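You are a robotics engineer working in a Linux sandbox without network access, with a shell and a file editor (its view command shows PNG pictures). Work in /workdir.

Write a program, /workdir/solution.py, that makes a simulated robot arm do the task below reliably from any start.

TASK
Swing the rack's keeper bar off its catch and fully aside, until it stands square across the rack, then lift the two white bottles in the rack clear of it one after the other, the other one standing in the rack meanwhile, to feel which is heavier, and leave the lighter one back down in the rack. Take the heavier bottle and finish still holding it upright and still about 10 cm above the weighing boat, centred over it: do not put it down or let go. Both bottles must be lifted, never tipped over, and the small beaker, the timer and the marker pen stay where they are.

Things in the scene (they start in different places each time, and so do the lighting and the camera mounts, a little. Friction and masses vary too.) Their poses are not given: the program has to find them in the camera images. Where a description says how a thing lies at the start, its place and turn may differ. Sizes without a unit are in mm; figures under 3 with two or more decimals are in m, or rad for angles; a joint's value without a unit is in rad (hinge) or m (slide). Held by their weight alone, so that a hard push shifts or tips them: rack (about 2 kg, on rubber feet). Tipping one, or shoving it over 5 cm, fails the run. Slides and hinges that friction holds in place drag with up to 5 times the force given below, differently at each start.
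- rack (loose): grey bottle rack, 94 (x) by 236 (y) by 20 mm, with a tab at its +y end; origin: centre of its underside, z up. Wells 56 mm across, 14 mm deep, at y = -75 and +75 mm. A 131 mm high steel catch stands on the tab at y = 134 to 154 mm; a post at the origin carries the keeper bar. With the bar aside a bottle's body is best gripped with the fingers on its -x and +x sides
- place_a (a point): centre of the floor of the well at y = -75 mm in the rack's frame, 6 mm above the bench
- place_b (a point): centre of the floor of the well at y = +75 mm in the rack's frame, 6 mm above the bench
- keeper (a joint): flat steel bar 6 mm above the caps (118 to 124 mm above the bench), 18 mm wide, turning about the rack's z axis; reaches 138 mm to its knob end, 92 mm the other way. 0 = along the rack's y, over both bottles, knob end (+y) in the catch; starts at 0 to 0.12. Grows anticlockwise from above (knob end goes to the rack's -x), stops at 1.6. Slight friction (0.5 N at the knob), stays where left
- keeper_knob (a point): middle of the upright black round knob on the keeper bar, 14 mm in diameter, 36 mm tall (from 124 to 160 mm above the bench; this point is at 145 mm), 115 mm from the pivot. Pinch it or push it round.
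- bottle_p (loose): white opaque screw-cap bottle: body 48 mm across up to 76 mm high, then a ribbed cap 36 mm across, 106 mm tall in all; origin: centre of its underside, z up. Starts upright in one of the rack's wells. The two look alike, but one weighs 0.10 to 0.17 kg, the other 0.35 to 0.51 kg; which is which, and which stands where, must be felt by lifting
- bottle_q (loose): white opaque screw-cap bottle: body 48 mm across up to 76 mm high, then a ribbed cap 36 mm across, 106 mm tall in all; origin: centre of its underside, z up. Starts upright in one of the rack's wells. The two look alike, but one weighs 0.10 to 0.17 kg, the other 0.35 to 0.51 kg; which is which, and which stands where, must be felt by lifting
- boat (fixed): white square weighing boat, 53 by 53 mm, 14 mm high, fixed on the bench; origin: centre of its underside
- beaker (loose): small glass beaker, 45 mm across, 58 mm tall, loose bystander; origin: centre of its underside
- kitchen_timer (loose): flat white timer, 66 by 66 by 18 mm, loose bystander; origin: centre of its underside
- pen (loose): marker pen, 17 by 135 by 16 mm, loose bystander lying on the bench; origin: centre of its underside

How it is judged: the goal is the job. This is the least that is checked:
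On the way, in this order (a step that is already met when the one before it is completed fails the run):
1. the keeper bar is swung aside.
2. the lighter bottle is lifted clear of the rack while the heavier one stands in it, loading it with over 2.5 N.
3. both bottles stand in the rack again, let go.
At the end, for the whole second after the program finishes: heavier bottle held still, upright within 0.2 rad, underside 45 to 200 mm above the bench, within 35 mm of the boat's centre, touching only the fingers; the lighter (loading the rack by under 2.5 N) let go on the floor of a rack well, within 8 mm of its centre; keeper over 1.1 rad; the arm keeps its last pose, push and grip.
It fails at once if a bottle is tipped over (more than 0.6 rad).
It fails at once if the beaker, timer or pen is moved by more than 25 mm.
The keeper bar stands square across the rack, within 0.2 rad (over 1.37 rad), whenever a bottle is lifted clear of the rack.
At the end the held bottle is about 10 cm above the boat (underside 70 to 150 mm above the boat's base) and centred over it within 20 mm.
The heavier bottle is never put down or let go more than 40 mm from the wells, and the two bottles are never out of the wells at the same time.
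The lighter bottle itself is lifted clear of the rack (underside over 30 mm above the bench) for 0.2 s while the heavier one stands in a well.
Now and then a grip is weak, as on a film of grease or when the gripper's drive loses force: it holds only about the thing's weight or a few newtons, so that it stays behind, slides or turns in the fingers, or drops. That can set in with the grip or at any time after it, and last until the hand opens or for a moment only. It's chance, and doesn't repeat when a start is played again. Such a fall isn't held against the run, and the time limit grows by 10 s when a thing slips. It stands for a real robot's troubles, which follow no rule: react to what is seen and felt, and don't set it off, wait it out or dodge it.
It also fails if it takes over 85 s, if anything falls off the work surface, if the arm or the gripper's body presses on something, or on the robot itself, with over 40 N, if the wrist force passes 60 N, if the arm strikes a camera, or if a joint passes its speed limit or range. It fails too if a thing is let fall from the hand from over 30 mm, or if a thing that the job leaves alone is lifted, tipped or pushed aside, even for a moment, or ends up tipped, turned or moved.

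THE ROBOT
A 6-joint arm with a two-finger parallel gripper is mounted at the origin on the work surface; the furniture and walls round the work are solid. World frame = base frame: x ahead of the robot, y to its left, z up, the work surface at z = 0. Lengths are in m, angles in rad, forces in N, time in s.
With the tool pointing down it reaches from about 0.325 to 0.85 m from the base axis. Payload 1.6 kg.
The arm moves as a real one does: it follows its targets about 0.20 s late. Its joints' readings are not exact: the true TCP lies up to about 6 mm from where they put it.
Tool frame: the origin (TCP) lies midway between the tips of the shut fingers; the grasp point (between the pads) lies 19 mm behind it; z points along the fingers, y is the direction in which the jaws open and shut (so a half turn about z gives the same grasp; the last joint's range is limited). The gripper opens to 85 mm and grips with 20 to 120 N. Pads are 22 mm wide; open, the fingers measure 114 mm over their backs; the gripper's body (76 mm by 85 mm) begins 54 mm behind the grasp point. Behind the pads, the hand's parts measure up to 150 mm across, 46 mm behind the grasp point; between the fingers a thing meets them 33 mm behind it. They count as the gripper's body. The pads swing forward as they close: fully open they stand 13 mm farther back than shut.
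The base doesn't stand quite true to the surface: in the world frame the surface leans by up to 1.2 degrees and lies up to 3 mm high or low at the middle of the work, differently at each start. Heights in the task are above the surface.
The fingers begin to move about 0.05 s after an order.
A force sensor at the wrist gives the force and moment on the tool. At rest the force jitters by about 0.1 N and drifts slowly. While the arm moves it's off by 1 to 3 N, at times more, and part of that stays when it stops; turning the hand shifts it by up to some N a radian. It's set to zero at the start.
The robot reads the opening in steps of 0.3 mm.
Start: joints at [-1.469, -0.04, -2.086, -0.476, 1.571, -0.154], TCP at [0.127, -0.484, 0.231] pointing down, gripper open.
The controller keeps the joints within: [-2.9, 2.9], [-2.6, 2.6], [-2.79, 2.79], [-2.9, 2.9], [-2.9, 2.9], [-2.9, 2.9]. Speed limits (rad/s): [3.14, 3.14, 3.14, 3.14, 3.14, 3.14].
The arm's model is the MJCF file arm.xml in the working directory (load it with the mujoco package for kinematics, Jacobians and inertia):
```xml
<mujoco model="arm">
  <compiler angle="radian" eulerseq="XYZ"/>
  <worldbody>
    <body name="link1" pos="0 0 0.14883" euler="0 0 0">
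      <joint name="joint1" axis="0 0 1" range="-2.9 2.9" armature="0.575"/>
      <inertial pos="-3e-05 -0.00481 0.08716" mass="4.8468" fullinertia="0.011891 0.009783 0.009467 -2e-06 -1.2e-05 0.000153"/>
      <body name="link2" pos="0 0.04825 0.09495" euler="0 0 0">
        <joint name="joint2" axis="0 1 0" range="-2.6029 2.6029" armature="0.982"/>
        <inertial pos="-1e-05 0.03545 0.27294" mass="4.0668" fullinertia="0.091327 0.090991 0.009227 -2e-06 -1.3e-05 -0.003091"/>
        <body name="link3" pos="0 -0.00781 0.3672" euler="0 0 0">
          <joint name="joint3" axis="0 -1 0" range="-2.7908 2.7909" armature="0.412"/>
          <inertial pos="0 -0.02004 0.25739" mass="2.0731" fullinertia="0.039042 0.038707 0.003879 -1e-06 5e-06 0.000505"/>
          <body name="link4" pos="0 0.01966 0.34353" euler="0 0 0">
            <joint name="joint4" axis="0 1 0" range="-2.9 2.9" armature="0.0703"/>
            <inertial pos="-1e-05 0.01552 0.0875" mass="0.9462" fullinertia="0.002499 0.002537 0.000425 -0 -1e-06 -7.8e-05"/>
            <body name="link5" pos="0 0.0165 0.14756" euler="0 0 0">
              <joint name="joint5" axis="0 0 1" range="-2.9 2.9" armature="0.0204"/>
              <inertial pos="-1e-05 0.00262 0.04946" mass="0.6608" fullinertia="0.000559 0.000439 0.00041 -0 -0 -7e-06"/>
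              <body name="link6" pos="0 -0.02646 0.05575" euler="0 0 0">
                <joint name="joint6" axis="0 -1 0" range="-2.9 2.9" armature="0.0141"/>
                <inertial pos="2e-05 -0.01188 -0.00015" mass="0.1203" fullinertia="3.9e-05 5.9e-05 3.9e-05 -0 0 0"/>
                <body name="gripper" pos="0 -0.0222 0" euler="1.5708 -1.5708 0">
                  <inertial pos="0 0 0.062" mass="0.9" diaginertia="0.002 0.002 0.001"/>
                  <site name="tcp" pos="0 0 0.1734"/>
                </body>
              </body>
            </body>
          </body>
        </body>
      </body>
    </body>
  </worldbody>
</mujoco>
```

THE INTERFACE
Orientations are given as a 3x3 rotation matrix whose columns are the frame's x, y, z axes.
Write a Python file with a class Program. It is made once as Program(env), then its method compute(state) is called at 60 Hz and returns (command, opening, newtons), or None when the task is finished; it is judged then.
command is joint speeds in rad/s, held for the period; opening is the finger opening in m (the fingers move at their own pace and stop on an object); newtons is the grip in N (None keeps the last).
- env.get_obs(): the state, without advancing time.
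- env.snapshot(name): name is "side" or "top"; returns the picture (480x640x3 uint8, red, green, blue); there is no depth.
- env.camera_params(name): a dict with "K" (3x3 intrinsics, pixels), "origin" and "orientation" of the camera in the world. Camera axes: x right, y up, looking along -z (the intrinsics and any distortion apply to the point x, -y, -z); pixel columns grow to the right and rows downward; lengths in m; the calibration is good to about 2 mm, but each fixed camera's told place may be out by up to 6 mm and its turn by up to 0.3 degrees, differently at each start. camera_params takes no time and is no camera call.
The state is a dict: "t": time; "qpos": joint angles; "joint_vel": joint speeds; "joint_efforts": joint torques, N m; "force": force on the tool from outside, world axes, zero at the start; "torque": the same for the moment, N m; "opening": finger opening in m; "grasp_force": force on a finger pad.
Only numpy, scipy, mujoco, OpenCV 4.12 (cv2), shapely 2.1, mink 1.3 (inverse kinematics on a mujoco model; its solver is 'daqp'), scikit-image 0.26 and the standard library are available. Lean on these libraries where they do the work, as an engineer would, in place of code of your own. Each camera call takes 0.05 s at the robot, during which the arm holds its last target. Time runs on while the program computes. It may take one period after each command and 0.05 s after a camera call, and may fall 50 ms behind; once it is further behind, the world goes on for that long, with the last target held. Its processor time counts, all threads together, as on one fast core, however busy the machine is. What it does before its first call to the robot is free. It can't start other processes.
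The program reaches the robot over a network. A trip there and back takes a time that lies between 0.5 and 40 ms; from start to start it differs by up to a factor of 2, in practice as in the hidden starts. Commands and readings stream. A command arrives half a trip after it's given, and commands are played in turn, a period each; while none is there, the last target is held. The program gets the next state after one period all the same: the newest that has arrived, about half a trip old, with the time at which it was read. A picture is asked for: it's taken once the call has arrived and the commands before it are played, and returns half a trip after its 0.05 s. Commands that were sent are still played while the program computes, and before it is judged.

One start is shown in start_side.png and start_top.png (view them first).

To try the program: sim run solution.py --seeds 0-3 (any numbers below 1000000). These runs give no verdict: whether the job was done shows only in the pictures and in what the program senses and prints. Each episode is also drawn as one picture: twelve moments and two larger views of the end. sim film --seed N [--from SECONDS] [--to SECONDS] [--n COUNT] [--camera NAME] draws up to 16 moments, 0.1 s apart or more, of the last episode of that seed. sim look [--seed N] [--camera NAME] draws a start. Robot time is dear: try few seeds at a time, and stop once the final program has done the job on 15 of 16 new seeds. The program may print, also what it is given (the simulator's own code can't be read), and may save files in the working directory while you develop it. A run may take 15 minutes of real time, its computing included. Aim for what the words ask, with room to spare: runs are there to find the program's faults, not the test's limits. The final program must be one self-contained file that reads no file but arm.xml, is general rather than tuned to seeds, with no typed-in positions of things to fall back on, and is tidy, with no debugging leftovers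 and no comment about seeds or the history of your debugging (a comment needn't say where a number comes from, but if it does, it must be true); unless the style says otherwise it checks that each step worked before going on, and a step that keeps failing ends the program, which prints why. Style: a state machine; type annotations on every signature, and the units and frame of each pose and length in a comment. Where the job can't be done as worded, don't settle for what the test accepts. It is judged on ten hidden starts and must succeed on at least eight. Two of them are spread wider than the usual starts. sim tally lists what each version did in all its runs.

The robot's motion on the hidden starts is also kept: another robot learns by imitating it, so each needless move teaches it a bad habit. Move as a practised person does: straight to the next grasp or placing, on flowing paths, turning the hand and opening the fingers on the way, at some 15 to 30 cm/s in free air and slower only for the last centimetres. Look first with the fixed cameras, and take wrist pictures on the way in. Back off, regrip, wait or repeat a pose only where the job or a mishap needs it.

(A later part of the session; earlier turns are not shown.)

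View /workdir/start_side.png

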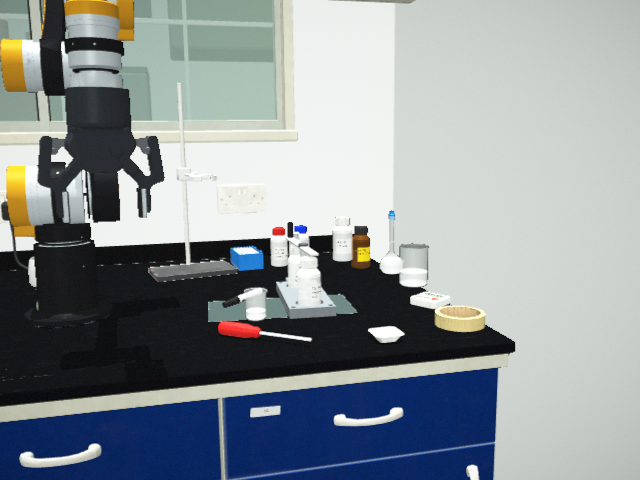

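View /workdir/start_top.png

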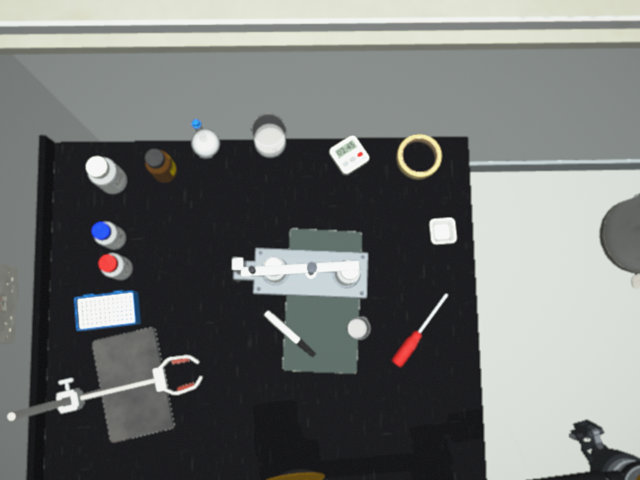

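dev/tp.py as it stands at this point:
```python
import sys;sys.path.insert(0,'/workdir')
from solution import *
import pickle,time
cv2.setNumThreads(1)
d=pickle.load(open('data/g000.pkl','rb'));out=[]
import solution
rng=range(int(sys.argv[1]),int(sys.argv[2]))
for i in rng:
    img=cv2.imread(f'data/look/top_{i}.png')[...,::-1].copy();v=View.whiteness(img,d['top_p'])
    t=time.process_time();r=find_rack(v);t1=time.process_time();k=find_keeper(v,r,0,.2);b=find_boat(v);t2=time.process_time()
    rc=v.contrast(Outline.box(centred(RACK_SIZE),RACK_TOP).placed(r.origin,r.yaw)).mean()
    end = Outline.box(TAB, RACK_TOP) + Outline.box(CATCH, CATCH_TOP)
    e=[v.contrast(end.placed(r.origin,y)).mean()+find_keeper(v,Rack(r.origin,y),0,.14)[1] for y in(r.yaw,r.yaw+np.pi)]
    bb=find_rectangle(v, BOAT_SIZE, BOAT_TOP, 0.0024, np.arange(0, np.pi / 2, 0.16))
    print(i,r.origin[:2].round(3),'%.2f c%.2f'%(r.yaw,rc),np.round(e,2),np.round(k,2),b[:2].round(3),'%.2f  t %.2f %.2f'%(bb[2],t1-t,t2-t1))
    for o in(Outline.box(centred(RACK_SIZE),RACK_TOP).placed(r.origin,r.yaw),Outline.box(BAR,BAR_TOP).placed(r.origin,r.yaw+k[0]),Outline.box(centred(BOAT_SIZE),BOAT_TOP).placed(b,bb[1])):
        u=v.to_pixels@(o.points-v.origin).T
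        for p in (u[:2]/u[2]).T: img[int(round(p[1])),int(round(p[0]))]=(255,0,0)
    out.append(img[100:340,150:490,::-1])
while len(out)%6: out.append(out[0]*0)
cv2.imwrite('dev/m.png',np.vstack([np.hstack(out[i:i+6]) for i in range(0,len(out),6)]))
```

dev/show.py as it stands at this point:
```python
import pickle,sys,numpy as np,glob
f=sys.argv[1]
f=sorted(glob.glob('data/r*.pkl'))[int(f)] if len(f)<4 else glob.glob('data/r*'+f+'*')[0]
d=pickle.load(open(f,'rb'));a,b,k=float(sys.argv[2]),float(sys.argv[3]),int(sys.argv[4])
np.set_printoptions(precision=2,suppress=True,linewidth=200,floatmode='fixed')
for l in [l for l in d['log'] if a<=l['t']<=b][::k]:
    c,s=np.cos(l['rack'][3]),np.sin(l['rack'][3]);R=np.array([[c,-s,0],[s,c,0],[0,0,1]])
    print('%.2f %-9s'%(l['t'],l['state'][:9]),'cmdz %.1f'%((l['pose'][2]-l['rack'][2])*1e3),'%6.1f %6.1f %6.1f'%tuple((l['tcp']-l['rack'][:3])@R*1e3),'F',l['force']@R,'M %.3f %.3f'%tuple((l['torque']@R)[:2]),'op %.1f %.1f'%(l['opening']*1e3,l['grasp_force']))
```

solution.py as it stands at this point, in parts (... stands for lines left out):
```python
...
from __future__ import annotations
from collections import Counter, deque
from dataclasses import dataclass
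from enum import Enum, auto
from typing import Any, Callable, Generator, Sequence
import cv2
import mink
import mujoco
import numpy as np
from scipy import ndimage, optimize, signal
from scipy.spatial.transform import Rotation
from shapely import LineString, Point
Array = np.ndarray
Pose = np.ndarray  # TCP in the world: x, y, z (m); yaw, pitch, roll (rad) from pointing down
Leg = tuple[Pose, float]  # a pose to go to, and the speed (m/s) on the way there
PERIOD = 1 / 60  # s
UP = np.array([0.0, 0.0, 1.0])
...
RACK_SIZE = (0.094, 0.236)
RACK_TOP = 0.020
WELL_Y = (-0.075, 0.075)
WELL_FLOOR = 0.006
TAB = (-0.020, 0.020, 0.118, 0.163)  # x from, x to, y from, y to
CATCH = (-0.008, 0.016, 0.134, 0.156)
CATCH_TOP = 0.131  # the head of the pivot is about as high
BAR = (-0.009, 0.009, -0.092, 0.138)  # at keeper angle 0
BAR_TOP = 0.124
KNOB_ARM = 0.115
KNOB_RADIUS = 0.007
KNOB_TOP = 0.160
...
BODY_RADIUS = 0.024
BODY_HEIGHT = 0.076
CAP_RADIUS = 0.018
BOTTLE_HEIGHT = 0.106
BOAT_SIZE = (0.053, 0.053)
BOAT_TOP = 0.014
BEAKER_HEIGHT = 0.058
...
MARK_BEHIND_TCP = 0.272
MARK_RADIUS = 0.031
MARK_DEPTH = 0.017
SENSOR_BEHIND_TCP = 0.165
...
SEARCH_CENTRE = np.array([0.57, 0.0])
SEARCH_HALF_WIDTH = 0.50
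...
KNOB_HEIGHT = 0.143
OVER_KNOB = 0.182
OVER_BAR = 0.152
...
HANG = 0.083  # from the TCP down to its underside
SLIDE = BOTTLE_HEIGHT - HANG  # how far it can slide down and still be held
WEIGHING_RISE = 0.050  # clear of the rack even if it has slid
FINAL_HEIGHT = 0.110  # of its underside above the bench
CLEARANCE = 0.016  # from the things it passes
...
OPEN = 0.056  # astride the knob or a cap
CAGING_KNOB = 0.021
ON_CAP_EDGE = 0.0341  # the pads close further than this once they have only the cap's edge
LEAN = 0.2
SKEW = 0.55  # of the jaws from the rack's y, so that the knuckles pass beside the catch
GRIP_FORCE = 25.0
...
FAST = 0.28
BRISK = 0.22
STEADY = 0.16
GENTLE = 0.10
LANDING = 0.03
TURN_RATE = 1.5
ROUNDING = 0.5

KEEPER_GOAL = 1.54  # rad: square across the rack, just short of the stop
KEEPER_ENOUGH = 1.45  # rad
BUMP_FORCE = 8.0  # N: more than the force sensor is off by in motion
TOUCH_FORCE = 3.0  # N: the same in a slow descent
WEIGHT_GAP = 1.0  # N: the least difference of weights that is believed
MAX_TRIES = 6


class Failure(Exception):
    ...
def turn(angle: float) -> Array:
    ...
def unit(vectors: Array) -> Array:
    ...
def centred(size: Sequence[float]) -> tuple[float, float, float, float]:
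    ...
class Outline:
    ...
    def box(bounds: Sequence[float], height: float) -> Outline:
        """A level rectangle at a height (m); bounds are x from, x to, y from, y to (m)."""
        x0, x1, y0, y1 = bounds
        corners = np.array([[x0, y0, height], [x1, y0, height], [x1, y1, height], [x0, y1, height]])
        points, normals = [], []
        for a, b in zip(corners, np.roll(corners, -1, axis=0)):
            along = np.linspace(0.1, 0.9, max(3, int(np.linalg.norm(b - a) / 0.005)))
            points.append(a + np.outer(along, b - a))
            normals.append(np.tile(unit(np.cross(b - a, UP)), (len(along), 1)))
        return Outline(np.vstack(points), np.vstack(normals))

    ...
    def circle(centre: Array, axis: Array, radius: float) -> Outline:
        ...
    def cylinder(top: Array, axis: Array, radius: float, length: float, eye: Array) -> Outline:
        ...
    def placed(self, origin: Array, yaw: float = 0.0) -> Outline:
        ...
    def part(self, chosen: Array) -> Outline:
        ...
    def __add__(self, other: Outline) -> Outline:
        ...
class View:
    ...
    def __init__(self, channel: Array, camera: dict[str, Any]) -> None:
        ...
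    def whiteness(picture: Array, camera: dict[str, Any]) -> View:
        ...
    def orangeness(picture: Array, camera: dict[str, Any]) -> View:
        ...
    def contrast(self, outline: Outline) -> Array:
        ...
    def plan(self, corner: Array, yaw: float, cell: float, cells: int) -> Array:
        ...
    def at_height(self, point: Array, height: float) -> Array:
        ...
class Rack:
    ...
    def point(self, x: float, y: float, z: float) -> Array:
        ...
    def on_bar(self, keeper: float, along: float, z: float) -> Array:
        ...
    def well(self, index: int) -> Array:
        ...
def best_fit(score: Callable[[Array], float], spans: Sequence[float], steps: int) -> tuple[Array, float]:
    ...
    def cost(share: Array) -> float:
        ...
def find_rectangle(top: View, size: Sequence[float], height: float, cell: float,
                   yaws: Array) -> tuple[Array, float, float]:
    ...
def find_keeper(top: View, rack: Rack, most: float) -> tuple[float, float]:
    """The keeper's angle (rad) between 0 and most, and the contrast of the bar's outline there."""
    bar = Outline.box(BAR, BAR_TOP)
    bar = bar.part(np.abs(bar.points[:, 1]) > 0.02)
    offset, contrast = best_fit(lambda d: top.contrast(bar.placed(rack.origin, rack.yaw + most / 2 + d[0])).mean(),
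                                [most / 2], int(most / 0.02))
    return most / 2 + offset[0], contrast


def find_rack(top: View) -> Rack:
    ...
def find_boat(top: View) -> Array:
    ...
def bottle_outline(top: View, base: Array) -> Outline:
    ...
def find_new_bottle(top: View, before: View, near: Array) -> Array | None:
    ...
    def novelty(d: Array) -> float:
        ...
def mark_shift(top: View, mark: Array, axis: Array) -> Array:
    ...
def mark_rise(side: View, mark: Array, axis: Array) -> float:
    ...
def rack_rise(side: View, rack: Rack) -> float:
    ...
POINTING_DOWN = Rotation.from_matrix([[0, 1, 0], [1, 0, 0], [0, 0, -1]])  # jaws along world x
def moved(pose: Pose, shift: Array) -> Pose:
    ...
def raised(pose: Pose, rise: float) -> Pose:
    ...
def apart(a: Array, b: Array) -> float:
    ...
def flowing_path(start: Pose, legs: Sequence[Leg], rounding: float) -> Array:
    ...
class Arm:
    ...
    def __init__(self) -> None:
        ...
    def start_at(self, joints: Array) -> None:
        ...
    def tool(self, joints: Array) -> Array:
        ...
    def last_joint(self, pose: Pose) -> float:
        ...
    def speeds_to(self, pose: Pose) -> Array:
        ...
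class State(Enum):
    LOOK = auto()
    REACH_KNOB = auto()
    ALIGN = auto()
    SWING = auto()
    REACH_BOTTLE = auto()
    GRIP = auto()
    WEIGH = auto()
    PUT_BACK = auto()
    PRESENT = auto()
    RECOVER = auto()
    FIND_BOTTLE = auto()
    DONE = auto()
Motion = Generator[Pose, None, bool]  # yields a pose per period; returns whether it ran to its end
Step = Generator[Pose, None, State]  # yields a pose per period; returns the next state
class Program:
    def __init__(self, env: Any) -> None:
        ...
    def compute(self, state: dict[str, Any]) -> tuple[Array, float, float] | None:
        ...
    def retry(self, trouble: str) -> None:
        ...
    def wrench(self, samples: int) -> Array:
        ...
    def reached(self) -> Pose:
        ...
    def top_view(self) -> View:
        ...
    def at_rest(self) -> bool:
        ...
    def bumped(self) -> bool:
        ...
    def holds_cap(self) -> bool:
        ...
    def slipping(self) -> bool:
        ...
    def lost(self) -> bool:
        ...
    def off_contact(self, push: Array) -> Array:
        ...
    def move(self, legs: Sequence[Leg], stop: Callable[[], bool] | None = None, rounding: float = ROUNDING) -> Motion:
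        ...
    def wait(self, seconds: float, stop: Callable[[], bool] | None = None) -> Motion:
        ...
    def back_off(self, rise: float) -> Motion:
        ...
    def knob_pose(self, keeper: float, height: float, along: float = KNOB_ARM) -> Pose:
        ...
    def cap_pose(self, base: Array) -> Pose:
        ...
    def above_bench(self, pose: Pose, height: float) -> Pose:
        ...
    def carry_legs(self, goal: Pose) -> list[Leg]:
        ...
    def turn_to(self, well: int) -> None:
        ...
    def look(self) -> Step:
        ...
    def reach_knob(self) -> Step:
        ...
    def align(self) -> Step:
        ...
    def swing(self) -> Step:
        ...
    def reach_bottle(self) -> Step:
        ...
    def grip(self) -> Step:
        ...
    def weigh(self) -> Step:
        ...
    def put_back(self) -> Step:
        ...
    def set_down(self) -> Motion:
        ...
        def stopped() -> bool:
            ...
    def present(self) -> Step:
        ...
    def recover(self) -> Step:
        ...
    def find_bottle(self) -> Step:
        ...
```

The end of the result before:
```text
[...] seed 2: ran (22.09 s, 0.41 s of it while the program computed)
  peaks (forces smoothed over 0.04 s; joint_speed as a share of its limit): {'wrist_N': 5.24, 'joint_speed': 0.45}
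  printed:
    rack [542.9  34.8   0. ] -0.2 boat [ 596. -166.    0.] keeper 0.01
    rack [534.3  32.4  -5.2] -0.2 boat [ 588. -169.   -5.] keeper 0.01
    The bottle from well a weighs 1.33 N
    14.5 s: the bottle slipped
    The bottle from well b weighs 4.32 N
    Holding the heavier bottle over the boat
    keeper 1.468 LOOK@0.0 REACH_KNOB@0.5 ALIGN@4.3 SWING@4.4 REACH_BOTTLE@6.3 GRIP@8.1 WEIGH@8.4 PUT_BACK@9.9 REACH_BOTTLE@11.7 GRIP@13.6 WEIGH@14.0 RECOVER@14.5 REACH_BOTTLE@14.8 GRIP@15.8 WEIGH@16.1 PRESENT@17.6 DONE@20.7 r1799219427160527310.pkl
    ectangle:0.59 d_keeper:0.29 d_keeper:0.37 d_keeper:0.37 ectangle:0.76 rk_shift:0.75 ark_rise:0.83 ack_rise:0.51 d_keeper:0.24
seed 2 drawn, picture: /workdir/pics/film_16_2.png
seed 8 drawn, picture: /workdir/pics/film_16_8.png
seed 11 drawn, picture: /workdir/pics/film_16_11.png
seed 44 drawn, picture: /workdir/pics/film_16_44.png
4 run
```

```bash
cd /workdir; cat > dev/v5.py <<'E'
import sys;sys.path.insert(0,'/workdir')
from solution import *
import pickle,glob
np.set_printoptions(precision=1,suppress=True,linewidth=200,floatmode='fixed')
fs=sorted(glob.glob('data/r*.pkl'))[-int(sys.argv[1]):];rows=[]
def draw(img,v,os,c,half=60,k=4):
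    u=v.to_pixels@(c-v.origin);u0=(u[:2]/u[2]).astype(int)-half
    im=cv2.resize(cv2.getRectSubPix(img,(2*half,2*half),tuple(u0+half-.5)),None,fx=k,fy=k,interpolation=cv2.INTER_CUBIC)
    for o in os:
        u=v.to_pixels@(o.points-v.origin).T
        for p in ((u[:2]/u[2]).T-u0+.5)*k-.5: cv2.circle(im,(int(round(p[0])),int(round(p[1]))),1,(255,0,0),-1)
    return im
for f in fs:
    d=pickle.load(open(f,'rb'));L=d['log'];r=Rack(L[-1]['rack'][:3],L[-1]['rack'][3]);C=d['cams2']
    tops=[p for p in d['pics'] if p[0]=='top'];sides=[p for p in d['pics'] if p[0]=='side']
    arm=Arm();tool=arm.tool(sides[0][1]['qpos']);axis=-tool[:3,2];mark=L[tops[1][3]-1]['pose'][:3]+.272*axis
    v=View.whiteness(tops[2][2],C['top']);vs=View.whiteness(sides[0][2],C['side'])
    ks=[find_keeper(View.whiteness(p[2],C['top']),r,1.66) for p in tops[2:]]
    o=[]
    for i in range(1,len(L)):
        if L[i]['state']!='GRIP' and L[i-1]['state']=='GRIP':
            j=max(k for k in range(i) if L[k]['opening']>.055)
            R=turn(L[i]['pose'][3]);f0=np.mean([l['force'] for l in L[j-3:j+2]],0)
            first=next((l for l in L[j:i+3] if l['grasp_force']>0),L[i])
            o.append('%.1f %.1f %s'%(first['opening']*1e3,L[i+6]['opening']*1e3,(np.mean([l['force'] for l in L[i+3:i+9]],0)-f0)@R))
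    print(f[-10:],np.round(ks,3).tolist(),o)
    rk=Outline.box(centred(RACK_SIZE),RACK_TOP).placed(r.origin,r.yaw)
    rows.append(np.hstack([draw(tops[1][2],v,[Outline.cylinder(mark,axis,MARK_RADIUS,MARK_DEPTH,v.origin)],mark,40,6),
      draw(tops[2][2],v,[rk,Outline.box(BAR,BAR_TOP).placed(r.origin,r.yaw+ks[0][0])],r.point(0,0,.1),80,3),
      draw(tops[-1][2],v,[rk,Outline.box(BAR,BAR_TOP).placed(r.origin,r.yaw+ks[-1][0])],r.point(0,0,.1),80,3),
      draw(sides[0][2],vs,[Outline.circle(mark,axis,MARK_RADIUS)],mark,40,6)]))
cv2.imwrite('dev/m.png',np.vstack(rows[-4:])[...,::-1])
E
python dev/v5.py 4
```

View /workdir/dev/m.png

```text
527310.pkl [[1.468, 0.24], [1.528, 0.592]] ['35.2 34.9 [-0.2  0.2  2.2]', '35.2 34.9 [ 0.1 -1.2  4.3]', '35.2 34.9 [ 0.6 -0.6  3.8]']
470569.pkl [[1.609, 0.287], [1.559, 0.673]] ['37.7 34.9 [-0.4 -0.2  2.4]', '37.7 34.9 [-0.3 -0.7  3.7]', '37.7 34.9 [-0.3 -1.0  3.8]']
474874.pkl [[1.513, 0.447], [1.534, 0.742]] ['37.7 34.9 [-0.1  0.6  2.0]', '35.2 34.9 [-0.3  0.1  2.4]', '35.2 34.9 [-0.5 -0.5  3.7]']
856520.pkl [[1.544, 0.292], [1.544, 0.701]] ['37.7 34.9 [0.3 0.5 2.1]', '35.2 34.9 [0.1 0.2 1.9]', '35.2 34.9 [ 0.1 -0.1  2.3]']
```

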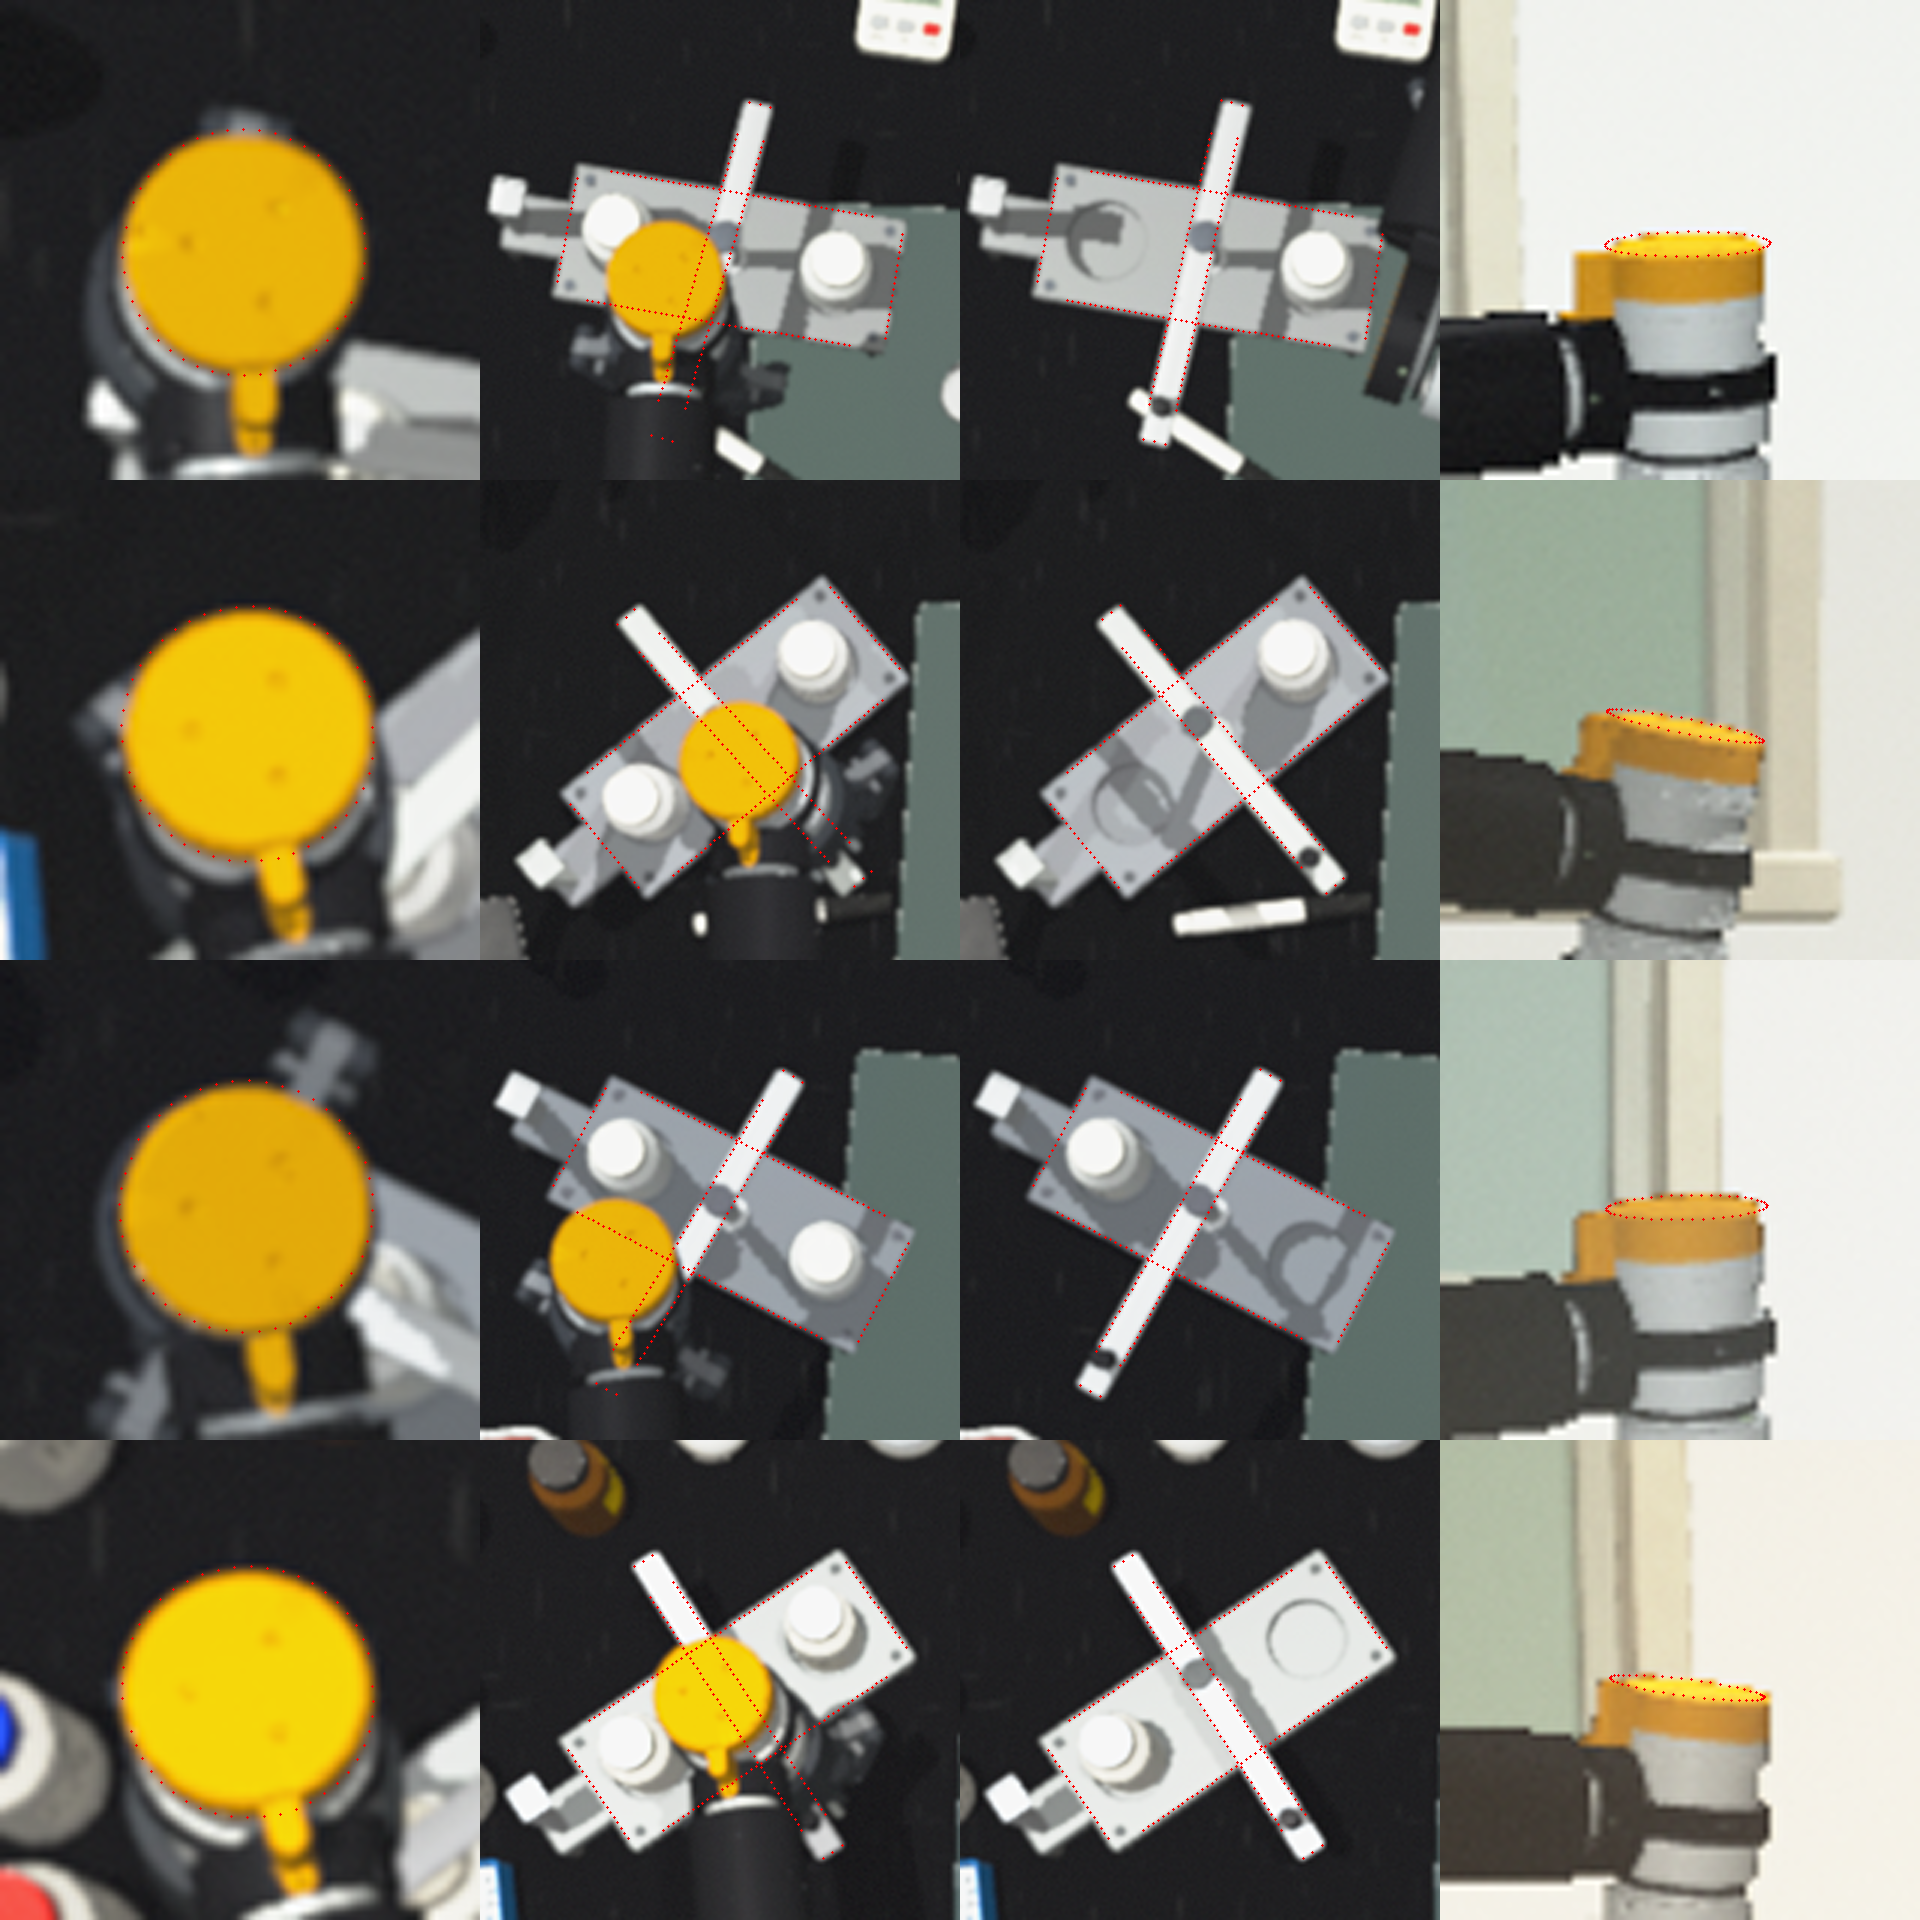

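```bash
cd /workdir; python - <<'E'
s=open('solution.py').read()
s=s.replace("""            along = np.linspace(0.1, 0.9, max(3, int(np.linalg.norm(b - a) / 0.005)))
""","""            along = np.linspace(0, 1, round(np.linalg.norm(b - a) / 0.005) + 1)[1:-1]
""")
s=s.replace("bar = bar.part(np.abs(bar.points[:, 1]) > 0.02)","bar = bar.part(np.abs(bar.points[:, 1]) > 0.045)  # the parts far from the pivot tell the angle")
s=s.replace("KEEPER_ENOUGH = 1.45","KEEPER_ENOUGH = 1.43")
open('solution.py','w').write(s)
b=open('dev/logged.py').read()
open('dev/inj_rim.py','w').write(b+'''
_P=Program
class Program(_P):
    def set_down(s):
        o=s.rack.origin.copy(); k=getattr(s,'k',0); s.k=k+1
        sh=np.array([[.0055,.002,0],[-.002,-.006,0],[0,0,0]][min(k,2)])
        s.rack.origin=o+sh
        r=yield from super().set_down()
        s.rack.origin=o
        return r
''')
open('dev/inj_drop.py','w').write(b+'''
_P=Program
class Program(_P):
    def compute(s,st):
        r=super().compute(st)
        if r is not None and s.state.name in('PRESENT','RECOVER'):
            if not hasattr(s,'t0') and s.state.name=='PRESENT' and _m.apart(s.reached(),s.boat)<0.095: s.t0=st['t']
            if hasattr(s,'t0') and st['t']<s.t0+.06: return r[0],.05,r[2]
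        if s.state.name=='FIND_BOTTLE' and len(s.d['log'])%30==0: s.save()
        return r
''')
E
python dev/v5.py 4 | cut -c1-60; python dev/tp.py 1 61 | awk '{print}' | cut -c1-100 | awk 'NR%6==0'; sim run dev/inj_rim.py --seeds 13; sim run dev/inj_drop.py --seeds 12
```

```text
527310.pkl [[1.478, 0.296], [1.518, 0.597]] ['35.2 34.9 [-0.
470569.pkl [[1.564, 0.366], [1.564, 0.714]] ['37.7 34.9 [-0.
474874.pkl [[1.513, 0.38], [1.534, 0.76]] ['37.7 34.9 [-0.1 
856520.pkl [[1.539, 0.424], [1.541, 0.741]] ['37.7 34.9 [0.3
seed 13: ran (21.75 s, 0.32 s of it while the program computed)
  peaks (forces smoothed over 0.04 s; joint_speed as a share of its limit): {'wrist_N': 14.54, 'joint_speed': 0.49}
  printed:
    rack [617.1  -4.9   0. ] -0.15 boat [ 492. -315.    0.] keeper 0.01
    rack [610.3  -9.8  -7.6] -0.15 boat [ 485. -322.   -8.] keeper 0.01
    The bottle from well a weighs 1.61 N
    11.2 s: the bottle touched down early
    The bottle from well b weighs 4.10 N
    Holding the heavier bottle over the boat
    keeper 1.534 LOOK@0.0 REACH_KNOB@0.4 ALIGN@4.2 SWING@4.4 REACH_BOTTLE@6.3 GRIP@8.1 WEIGH@8.4 PUT_BACK@9.9 REACH_BOTTLE@12.7 GRIP@14.7 WEIGH@15.0 PRESENT@16.5 DONE@20.3 r1799219598174492022.pkl
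    ectangle:0.64 d_keeper:0.14 d_keeper:0.28 d_keeper:0.28 ectangle:0.75 rk_shift:0.72 ark_rise:0.82 ack_rise:0.52 d_keeper:0.30
seed 13 drawn, picture: /workdir/pics/film_17_13.png
1 run
seed 12: ran (22.82 s, 0.25 s of it while the program computed)
  peaks (forces smoothed over 0.04 s; joint_speed as a share of its limit): {'wrist_N': 6.2, 'joint_speed': 0.5}
  printed:
    rack [624.4   2.2   0. ] -0.07 boat [ 418. -218.    0.] keeper 0.04
    rack [ 6.218e+02  2.000e-01 -2.200e+00] -0.07 boat [ 415. -220.   -2.] keeper 0.04
    8.6 s: the bottle slipped
    The bottle from well a weighs 1.51 N
    The bottle from well b weighs 4.71 N
    19.8 s: the bottle slipped
    Stopped in FIND_BOTTLE: the fallen bottle is not to be seen standing upright
    keeper 1.513 LOOK@0.0 REACH_KNOB@0.2 ALIGN@4.1 SWING@4.2 REACH_BOTTLE@6.1 GRIP@7.9 WEIGH@8.2 RECOVER@8.6 REACH_BOTTLE@9.0 GRIP@9.9 WEIGH@10.2 PUT_BACK@11.7 REACH_BOTTLE@13.5 GRIP@15.4 WEIGH@15.8 PRESENT@17.2 RECOVER@19.8 FIND_BOTTLE@19.9 DONE@21.2 r1799219682604014286.pkl
    ectangle:0.64 d_keeper:0.22 d_keeper:0.40 d_keeper:0.40 ectangle:0.76 rk_shift:0.73 ark_rise:0.81 ack_rise:0.55 d_keeper:0.31 w_bottle:0.09
seed 12 drawn, picture: /workdir/pics/film_18_12.png
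1 run
Traceback (most recent call last):
  File "/workdir/dev/tp.py", line 10, in <module>
    t=time.process_time();r=find_rack(v);t1=time.process_time();k=find_keeper(v,r,0,.2);b=find_boat(v);t2=time.process_time()
                                                                  ~~~~~~~~~~~^^^^^^^^^^
TypeError: find_keeper() takes 3 positional arguments but 4 were given
```

```bash
cd /workdir; sed -i 's/find_keeper(v,r,0,.2)/find_keeper(v,r,.2)/; s/,y),0,.14)/,y),.14)/' dev/tp.py; python dev/show.py 598174492022 10.7 12.8 3;  python dev/show.py -1 19.5 20 2; sim film --seed 12 --from 19.6 --to 21.2 --n 12; python -c "
import pickle,glob,cv2,numpy as np
d=pickle.load(open(sorted(glob.glob('data/r*.pkl'))[-1],'rb'))
cv2.imwrite('dev/m.png',cv2.resize(np.hstack([d['pics'][-3][2][100:450,200:600],d['pics'][-1][2][100:450,150:550]]),None,fx=2,fy=2)[...,::-1])"
```

View /workdir/dev/m.png

```text
10.71 PUT_BACK  cmdz 102.4   -0.3  -75.9  109.0 F [ 1.63 -1.24 -1.11] M -0.097 -0.136 op 34.9 25.7
10.76 PUT_BACK  cmdz 100.9   -0.2  -75.7  106.9 F [ 1.35 -1.29 -1.76] M -0.109 -0.146 op 34.9 25.7
10.81 PUT_BACK  cmdz 99.4   -0.1  -75.6  105.1 F [ 1.58 -1.20 -1.58] M -0.091 -0.144 op 34.9 25.7
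10.86 PUT_BACK  cmdz 97.9   -0.0  -75.5  103.4 F [ 1.73 -1.35 -1.02] M -0.087 -0.131 op 34.9 25.7
10.91 PUT_BACK  cmdz 96.9    0.2  -75.5  102.0 F [-1.59 -2.24  9.12] M -0.128 0.833 op 34.9 26.7
10.96 PUT_BACK  cmdz 103.9    1.4  -75.8  101.9 F [-1.62 -1.54 12.71] M 0.180 0.939 op 34.9 26.9
11.01 PUT_BACK  cmdz 106.0    2.4  -75.9  101.8 F [-1.59 -1.84 14.58] M 0.181 0.967 op 34.9 27.0
11.06 PUT_BACK  cmdz 106.0    2.5  -75.8  101.9 F [-1.22 -0.74 14.24] M 0.405 0.824 op 34.9 27.0
11.11 PUT_BACK  cmdz 106.0    1.7  -75.5  101.8 F [ 1.23 -1.23  7.83] M 0.248 0.014 op 34.9 26.4
11.16 PUT_BACK  cmdz 106.0    0.9  -74.9  101.9 F [ 2.48 -2.06  4.11] M -0.011 -0.336 op 34.9 26.2
11.21 PUT_BACK  cmdz 106.0    0.3  -74.7  102.0 F [ 2.25 -1.65  2.65] M 0.013 -0.290 op 34.9 26.0
11.26 PUT_BACK  cmdz 106.0   -0.2  -74.5  102.1 F [ 2.00 -1.00  1.72] M 0.021 -0.270 op 34.9 25.9
11.31 PUT_BACK  cmdz 106.0   -0.6  -74.7  102.2 F [ 1.67 -1.00  0.33] M -0.025 -0.216 op 34.9 25.8
11.36 PUT_BACK  cmdz 106.0   -0.9  -75.1  102.3 F [ 1.38 -1.43 -0.55] M -0.010 -0.146 op 34.9 25.8
11.41 PUT_BACK  cmdz 106.0   -1.1  -75.7  102.4 F [ 1.36 -1.57 -0.95] M -0.099 -0.126 op 34.9 25.7
11.46 PUT_BACK  cmdz 105.9   -1.0  -75.7  102.8 F [ 1.26 -1.49 -1.11] M -0.086 -0.139 op 34.9 25.7
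11.51 PUT_BACK  cmdz 105.9   -0.8  -75.6  103.2 F [ 1.00 -1.47 -1.09] M -0.078 -0.141 op 34.9 25.7
11.56 PUT_BACK  cmdz 105.7   -0.7  -75.7  103.6 F [ 1.19 -1.64 -1.16] M -0.097 -0.144 op 34.9 25.7
11.61 PUT_BACK  cmdz 105.3   -0.6  -75.7  104.1 F [ 1.26 -1.60 -1.52] M -0.104 -0.144 op 34.9 25.7
11.66 PUT_BACK  cmdz 104.6   -0.5  -75.7  104.6 F [ 1.20 -1.75 -1.49] M -0.088 -0.140 op 34.9 25.7
11.71 PUT_BACK  cmdz 103.6   -0.6  -75.6  105.0 F [ 1.13 -1.87 -0.96] M -0.079 -0.135 op 34.9 25.7
11.76 PUT_BACK  cmdz 102.3   -1.2  -75.5  104.8 F [ 1.20 -1.53 -1.29] M -0.100 -0.153 op 34.9 25.7
11.81 PUT_BACK  cmdz 100.9   -1.9  -75.4  104.2 F [ 1.12 -1.76 -0.87] M -0.071 -0.130 op 34.9 25.7
11.86 PUT_BACK  cmdz 99.5   -2.5  -75.3  103.4 F [ 1.58 -1.81 -1.36] M -0.070 -0.142 op 34.9 25.7
11.91 PUT_BACK  cmdz 98.0   -2.8  -75.2  102.8 F [ 1.60 -1.71 -1.28] M -0.095 -0.116 op 34.9 25.7
11.96 PUT_BACK  cmdz 96.5   -2.9  -75.2  102.4 F [ 1.52 -1.99 -0.81] M -0.087 -0.113 op 34.9 25.7
12.01 PUT_BACK  cmdz 95.0   -2.9  -75.1  101.5 F [ 1.59 -1.65 -1.14] M -0.086 -0.137 op 34.9 25.7
12.06 PUT_BACK  cmdz 93.5   -3.1  -75.1  100.0 F [ 1.64 -1.95 -1.32] M -0.100 -0.150 op 34.9 25.7
12.11 PUT_BACK  cmdz 92.1   -3.4  -75.1   98.3 F [ 1.51 -1.69 -1.36] M -0.104 -0.135 op 34.9 25.7
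12.16 PUT_BACK  cmdz 90.8   -3.5  -75.0   96.5 F [ 1.26 -1.58 -0.99] M -0.093 -0.124 op 34.9 25.7
12.21 PUT_BACK  cmdz 89.9   -3.6  -75.0   94.8 F [ 1.14 -1.27 -0.92] M -0.076 -0.134 op 34.9 25.7
12.26 PUT_BACK  cmdz 89.2   -3.7  -75.0   93.2 F [ 1.15 -1.38 -1.29] M -0.096 -0.152 op 34.9 25.7
12.31 PUT_BACK  cmdz 88.8   -3.8  -74.9   91.7 F [ 1.01 -1.31 -0.61] M -0.095 -0.129 op 34.9 25.7
12.36 PUT_BACK  cmdz 88.6   -3.9  -75.0   90.4 F [ 1.28 -1.26 -1.11] M -0.095 -0.138 op 34.9 25.7
12.41 PUT_BACK  cmdz 88.5   -3.9  -74.9   89.4 F [ 1.27 -1.11 -0.89] M -0.092 -0.112 op 34.9 25.7
12.46 PUT_BACK  cmdz 88.5   -4.0  -75.0   88.7 F [ 1.08 -1.10 -1.08] M -0.113 -0.146 op 34.9 25.7
12.51 PUT_BACK  cmdz 88.5   -3.8  -74.9   88.4 F [ 1.25 -1.23  1.06] M -0.066 -0.008 op 34.9 25.9
12.56 PUT_BACK  cmdz 88.5   -3.5  -74.9   88.4 F [ 0.47 -1.22  2.81] M -0.047 0.219 op 34.9 26.1
12.61 PUT_BACK  cmdz 88.4   -3.5  -74.9   88.3 F [ 1.58 -1.49  0.15] M -0.062 -0.104 op 36.1 0.0
12.66 PUT_BACK  cmdz 88.4   -3.7  -74.9   87.8 F [ 1.45 -1.56  0.42] M -0.068 -0.094 op 43.1 0.0
12.71 PUT_BACK  cmdz 88.4   -3.7  -74.9   87.6 F [ 1.48 -1.44  0.31] M -0.063 -0.094 op 50.4 0.0
12.76 REACH_BOT cmdz 88.4    1.3  -72.1   87.4 F [ 1.27 -1.48  0.21] M -0.060 -0.088 op 55.8 0.0
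19.51 PRESENT   cmdz 214.6 -132.1 -138.9  222.6 F [-0.10 -0.34 -4.41] M -0.137 -0.284 op 34.6 27.9
19.54 PRESENT   cmdz 213.2 -134.8 -143.3  221.2 F [-0.67 -0.55 -4.65] M -0.146 -0.285 op 34.6 27.9
19.57 PRESENT   cmdz 211.9 -137.5 -147.7  219.8 F [-0.16 -1.07 -4.54] M -0.162 -0.276 op 34.6 27.9
19.61 PRESENT   cmdz 210.5 -140.2 -152.1  218.4 F [ 0.24 -0.12 -4.71] M -0.157 -0.297 op 34.6 27.9
19.64 PRESENT   cmdz 209.1 -142.9 -156.5  217.0 F [ 0.40 -1.20 -4.29] M -0.138 -0.275 op 34.6 27.9
19.68 PRESENT   cmdz 207.7 -145.6 -160.9  215.6 F [-0.03 -0.10 -4.20] M -0.158 -0.294 op 34.6 27.9
19.71 PRESENT   cmdz 206.3 -148.2 -165.3  214.4 F [-0.32 -0.94 -0.13] M -0.048 -0.113 op 38.4 0.0
19.74 PRESENT   cmdz 204.9 -150.5 -169.9  213.5 F [ 0.26 -0.93  0.44] M -0.038 -0.112 op 43.1 0.0
19.77 PRESENT   cmdz 203.5 -153.0 -174.4  212.5 F [ 0.24 -0.96  0.34] M -0.045 -0.122 op 40.9 0.0
19.81 PRESENT   cmdz 202.2 -155.7 -178.8  211.1 F [ 0.13 -0.99 -0.20] M -0.045 -0.119 op 36.5 0.0
19.84 RECOVER   cmdz 202.2 -158.5 -183.1  209.6 F [ 0.39 -0.39 -0.16] M -0.049 -0.135 op 31.4 0.0
19.88 FIND_BOTT cmdz 202.2 -161.4 -187.5  208.0 F [-0.28 -0.85 -0.41] M -0.043 -0.105 op 26.3 0.0
19.91 FIND_BOTT cmdz 202.2 -164.1 -191.6  206.6 F [ 0.03 -1.30 -0.33] M -0.111 -0.079 op 21.6 0.0
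19.94 FIND_BOTT cmdz 202.2 -166.4 -195.1  205.3 F [-0.69 -1.25 -0.22] M -0.096 -0.097 op 20.3 0.0
19.98 FIND_BOTT cmdz 202.2 -168.2 -197.8  204.3 F [-0.39 -0.92 -0.22] M -0.084 -0.077 op 24.7 0.0
picture: /workdir/pics/part_0_12.png
```

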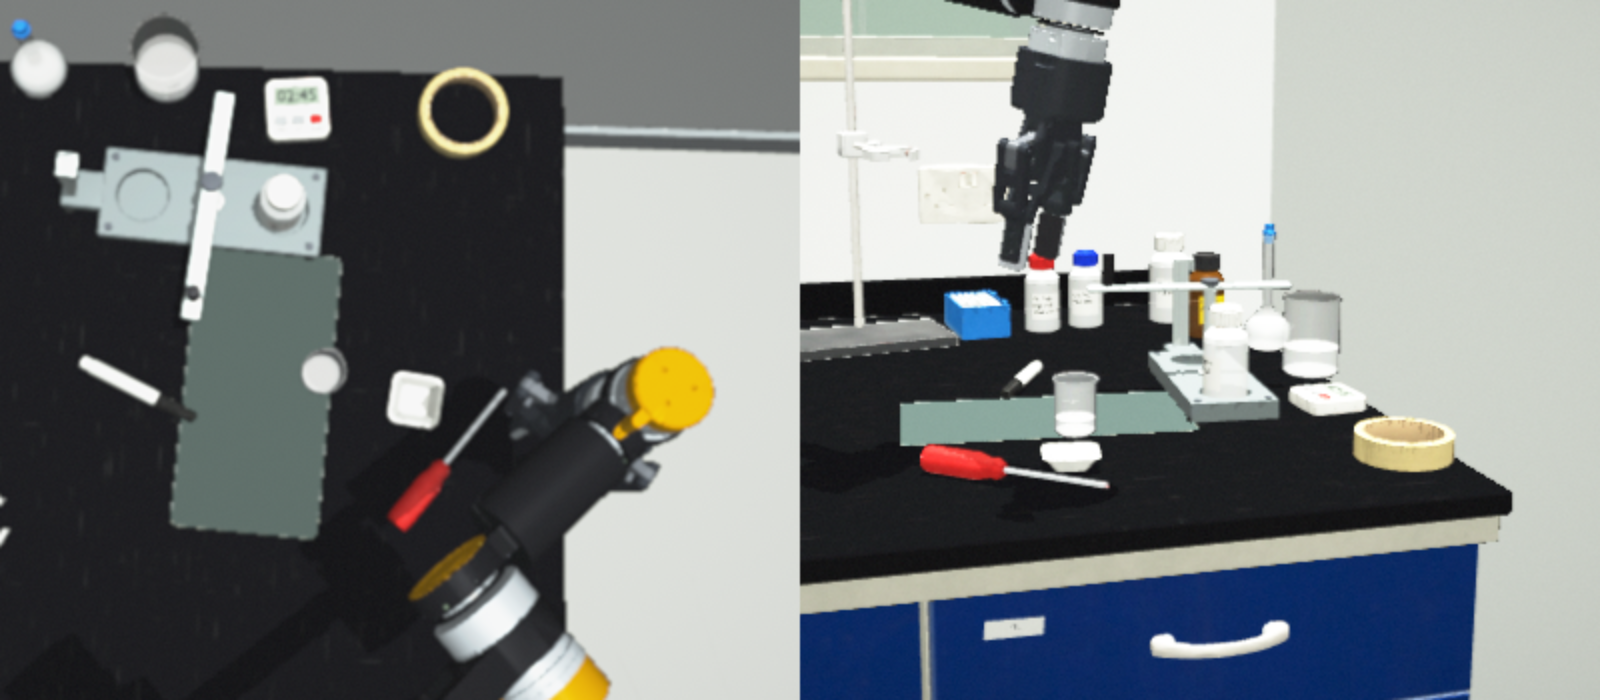

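View /workdir/pics/part_0_12.png

View /workdir/pics/film_18_12.png

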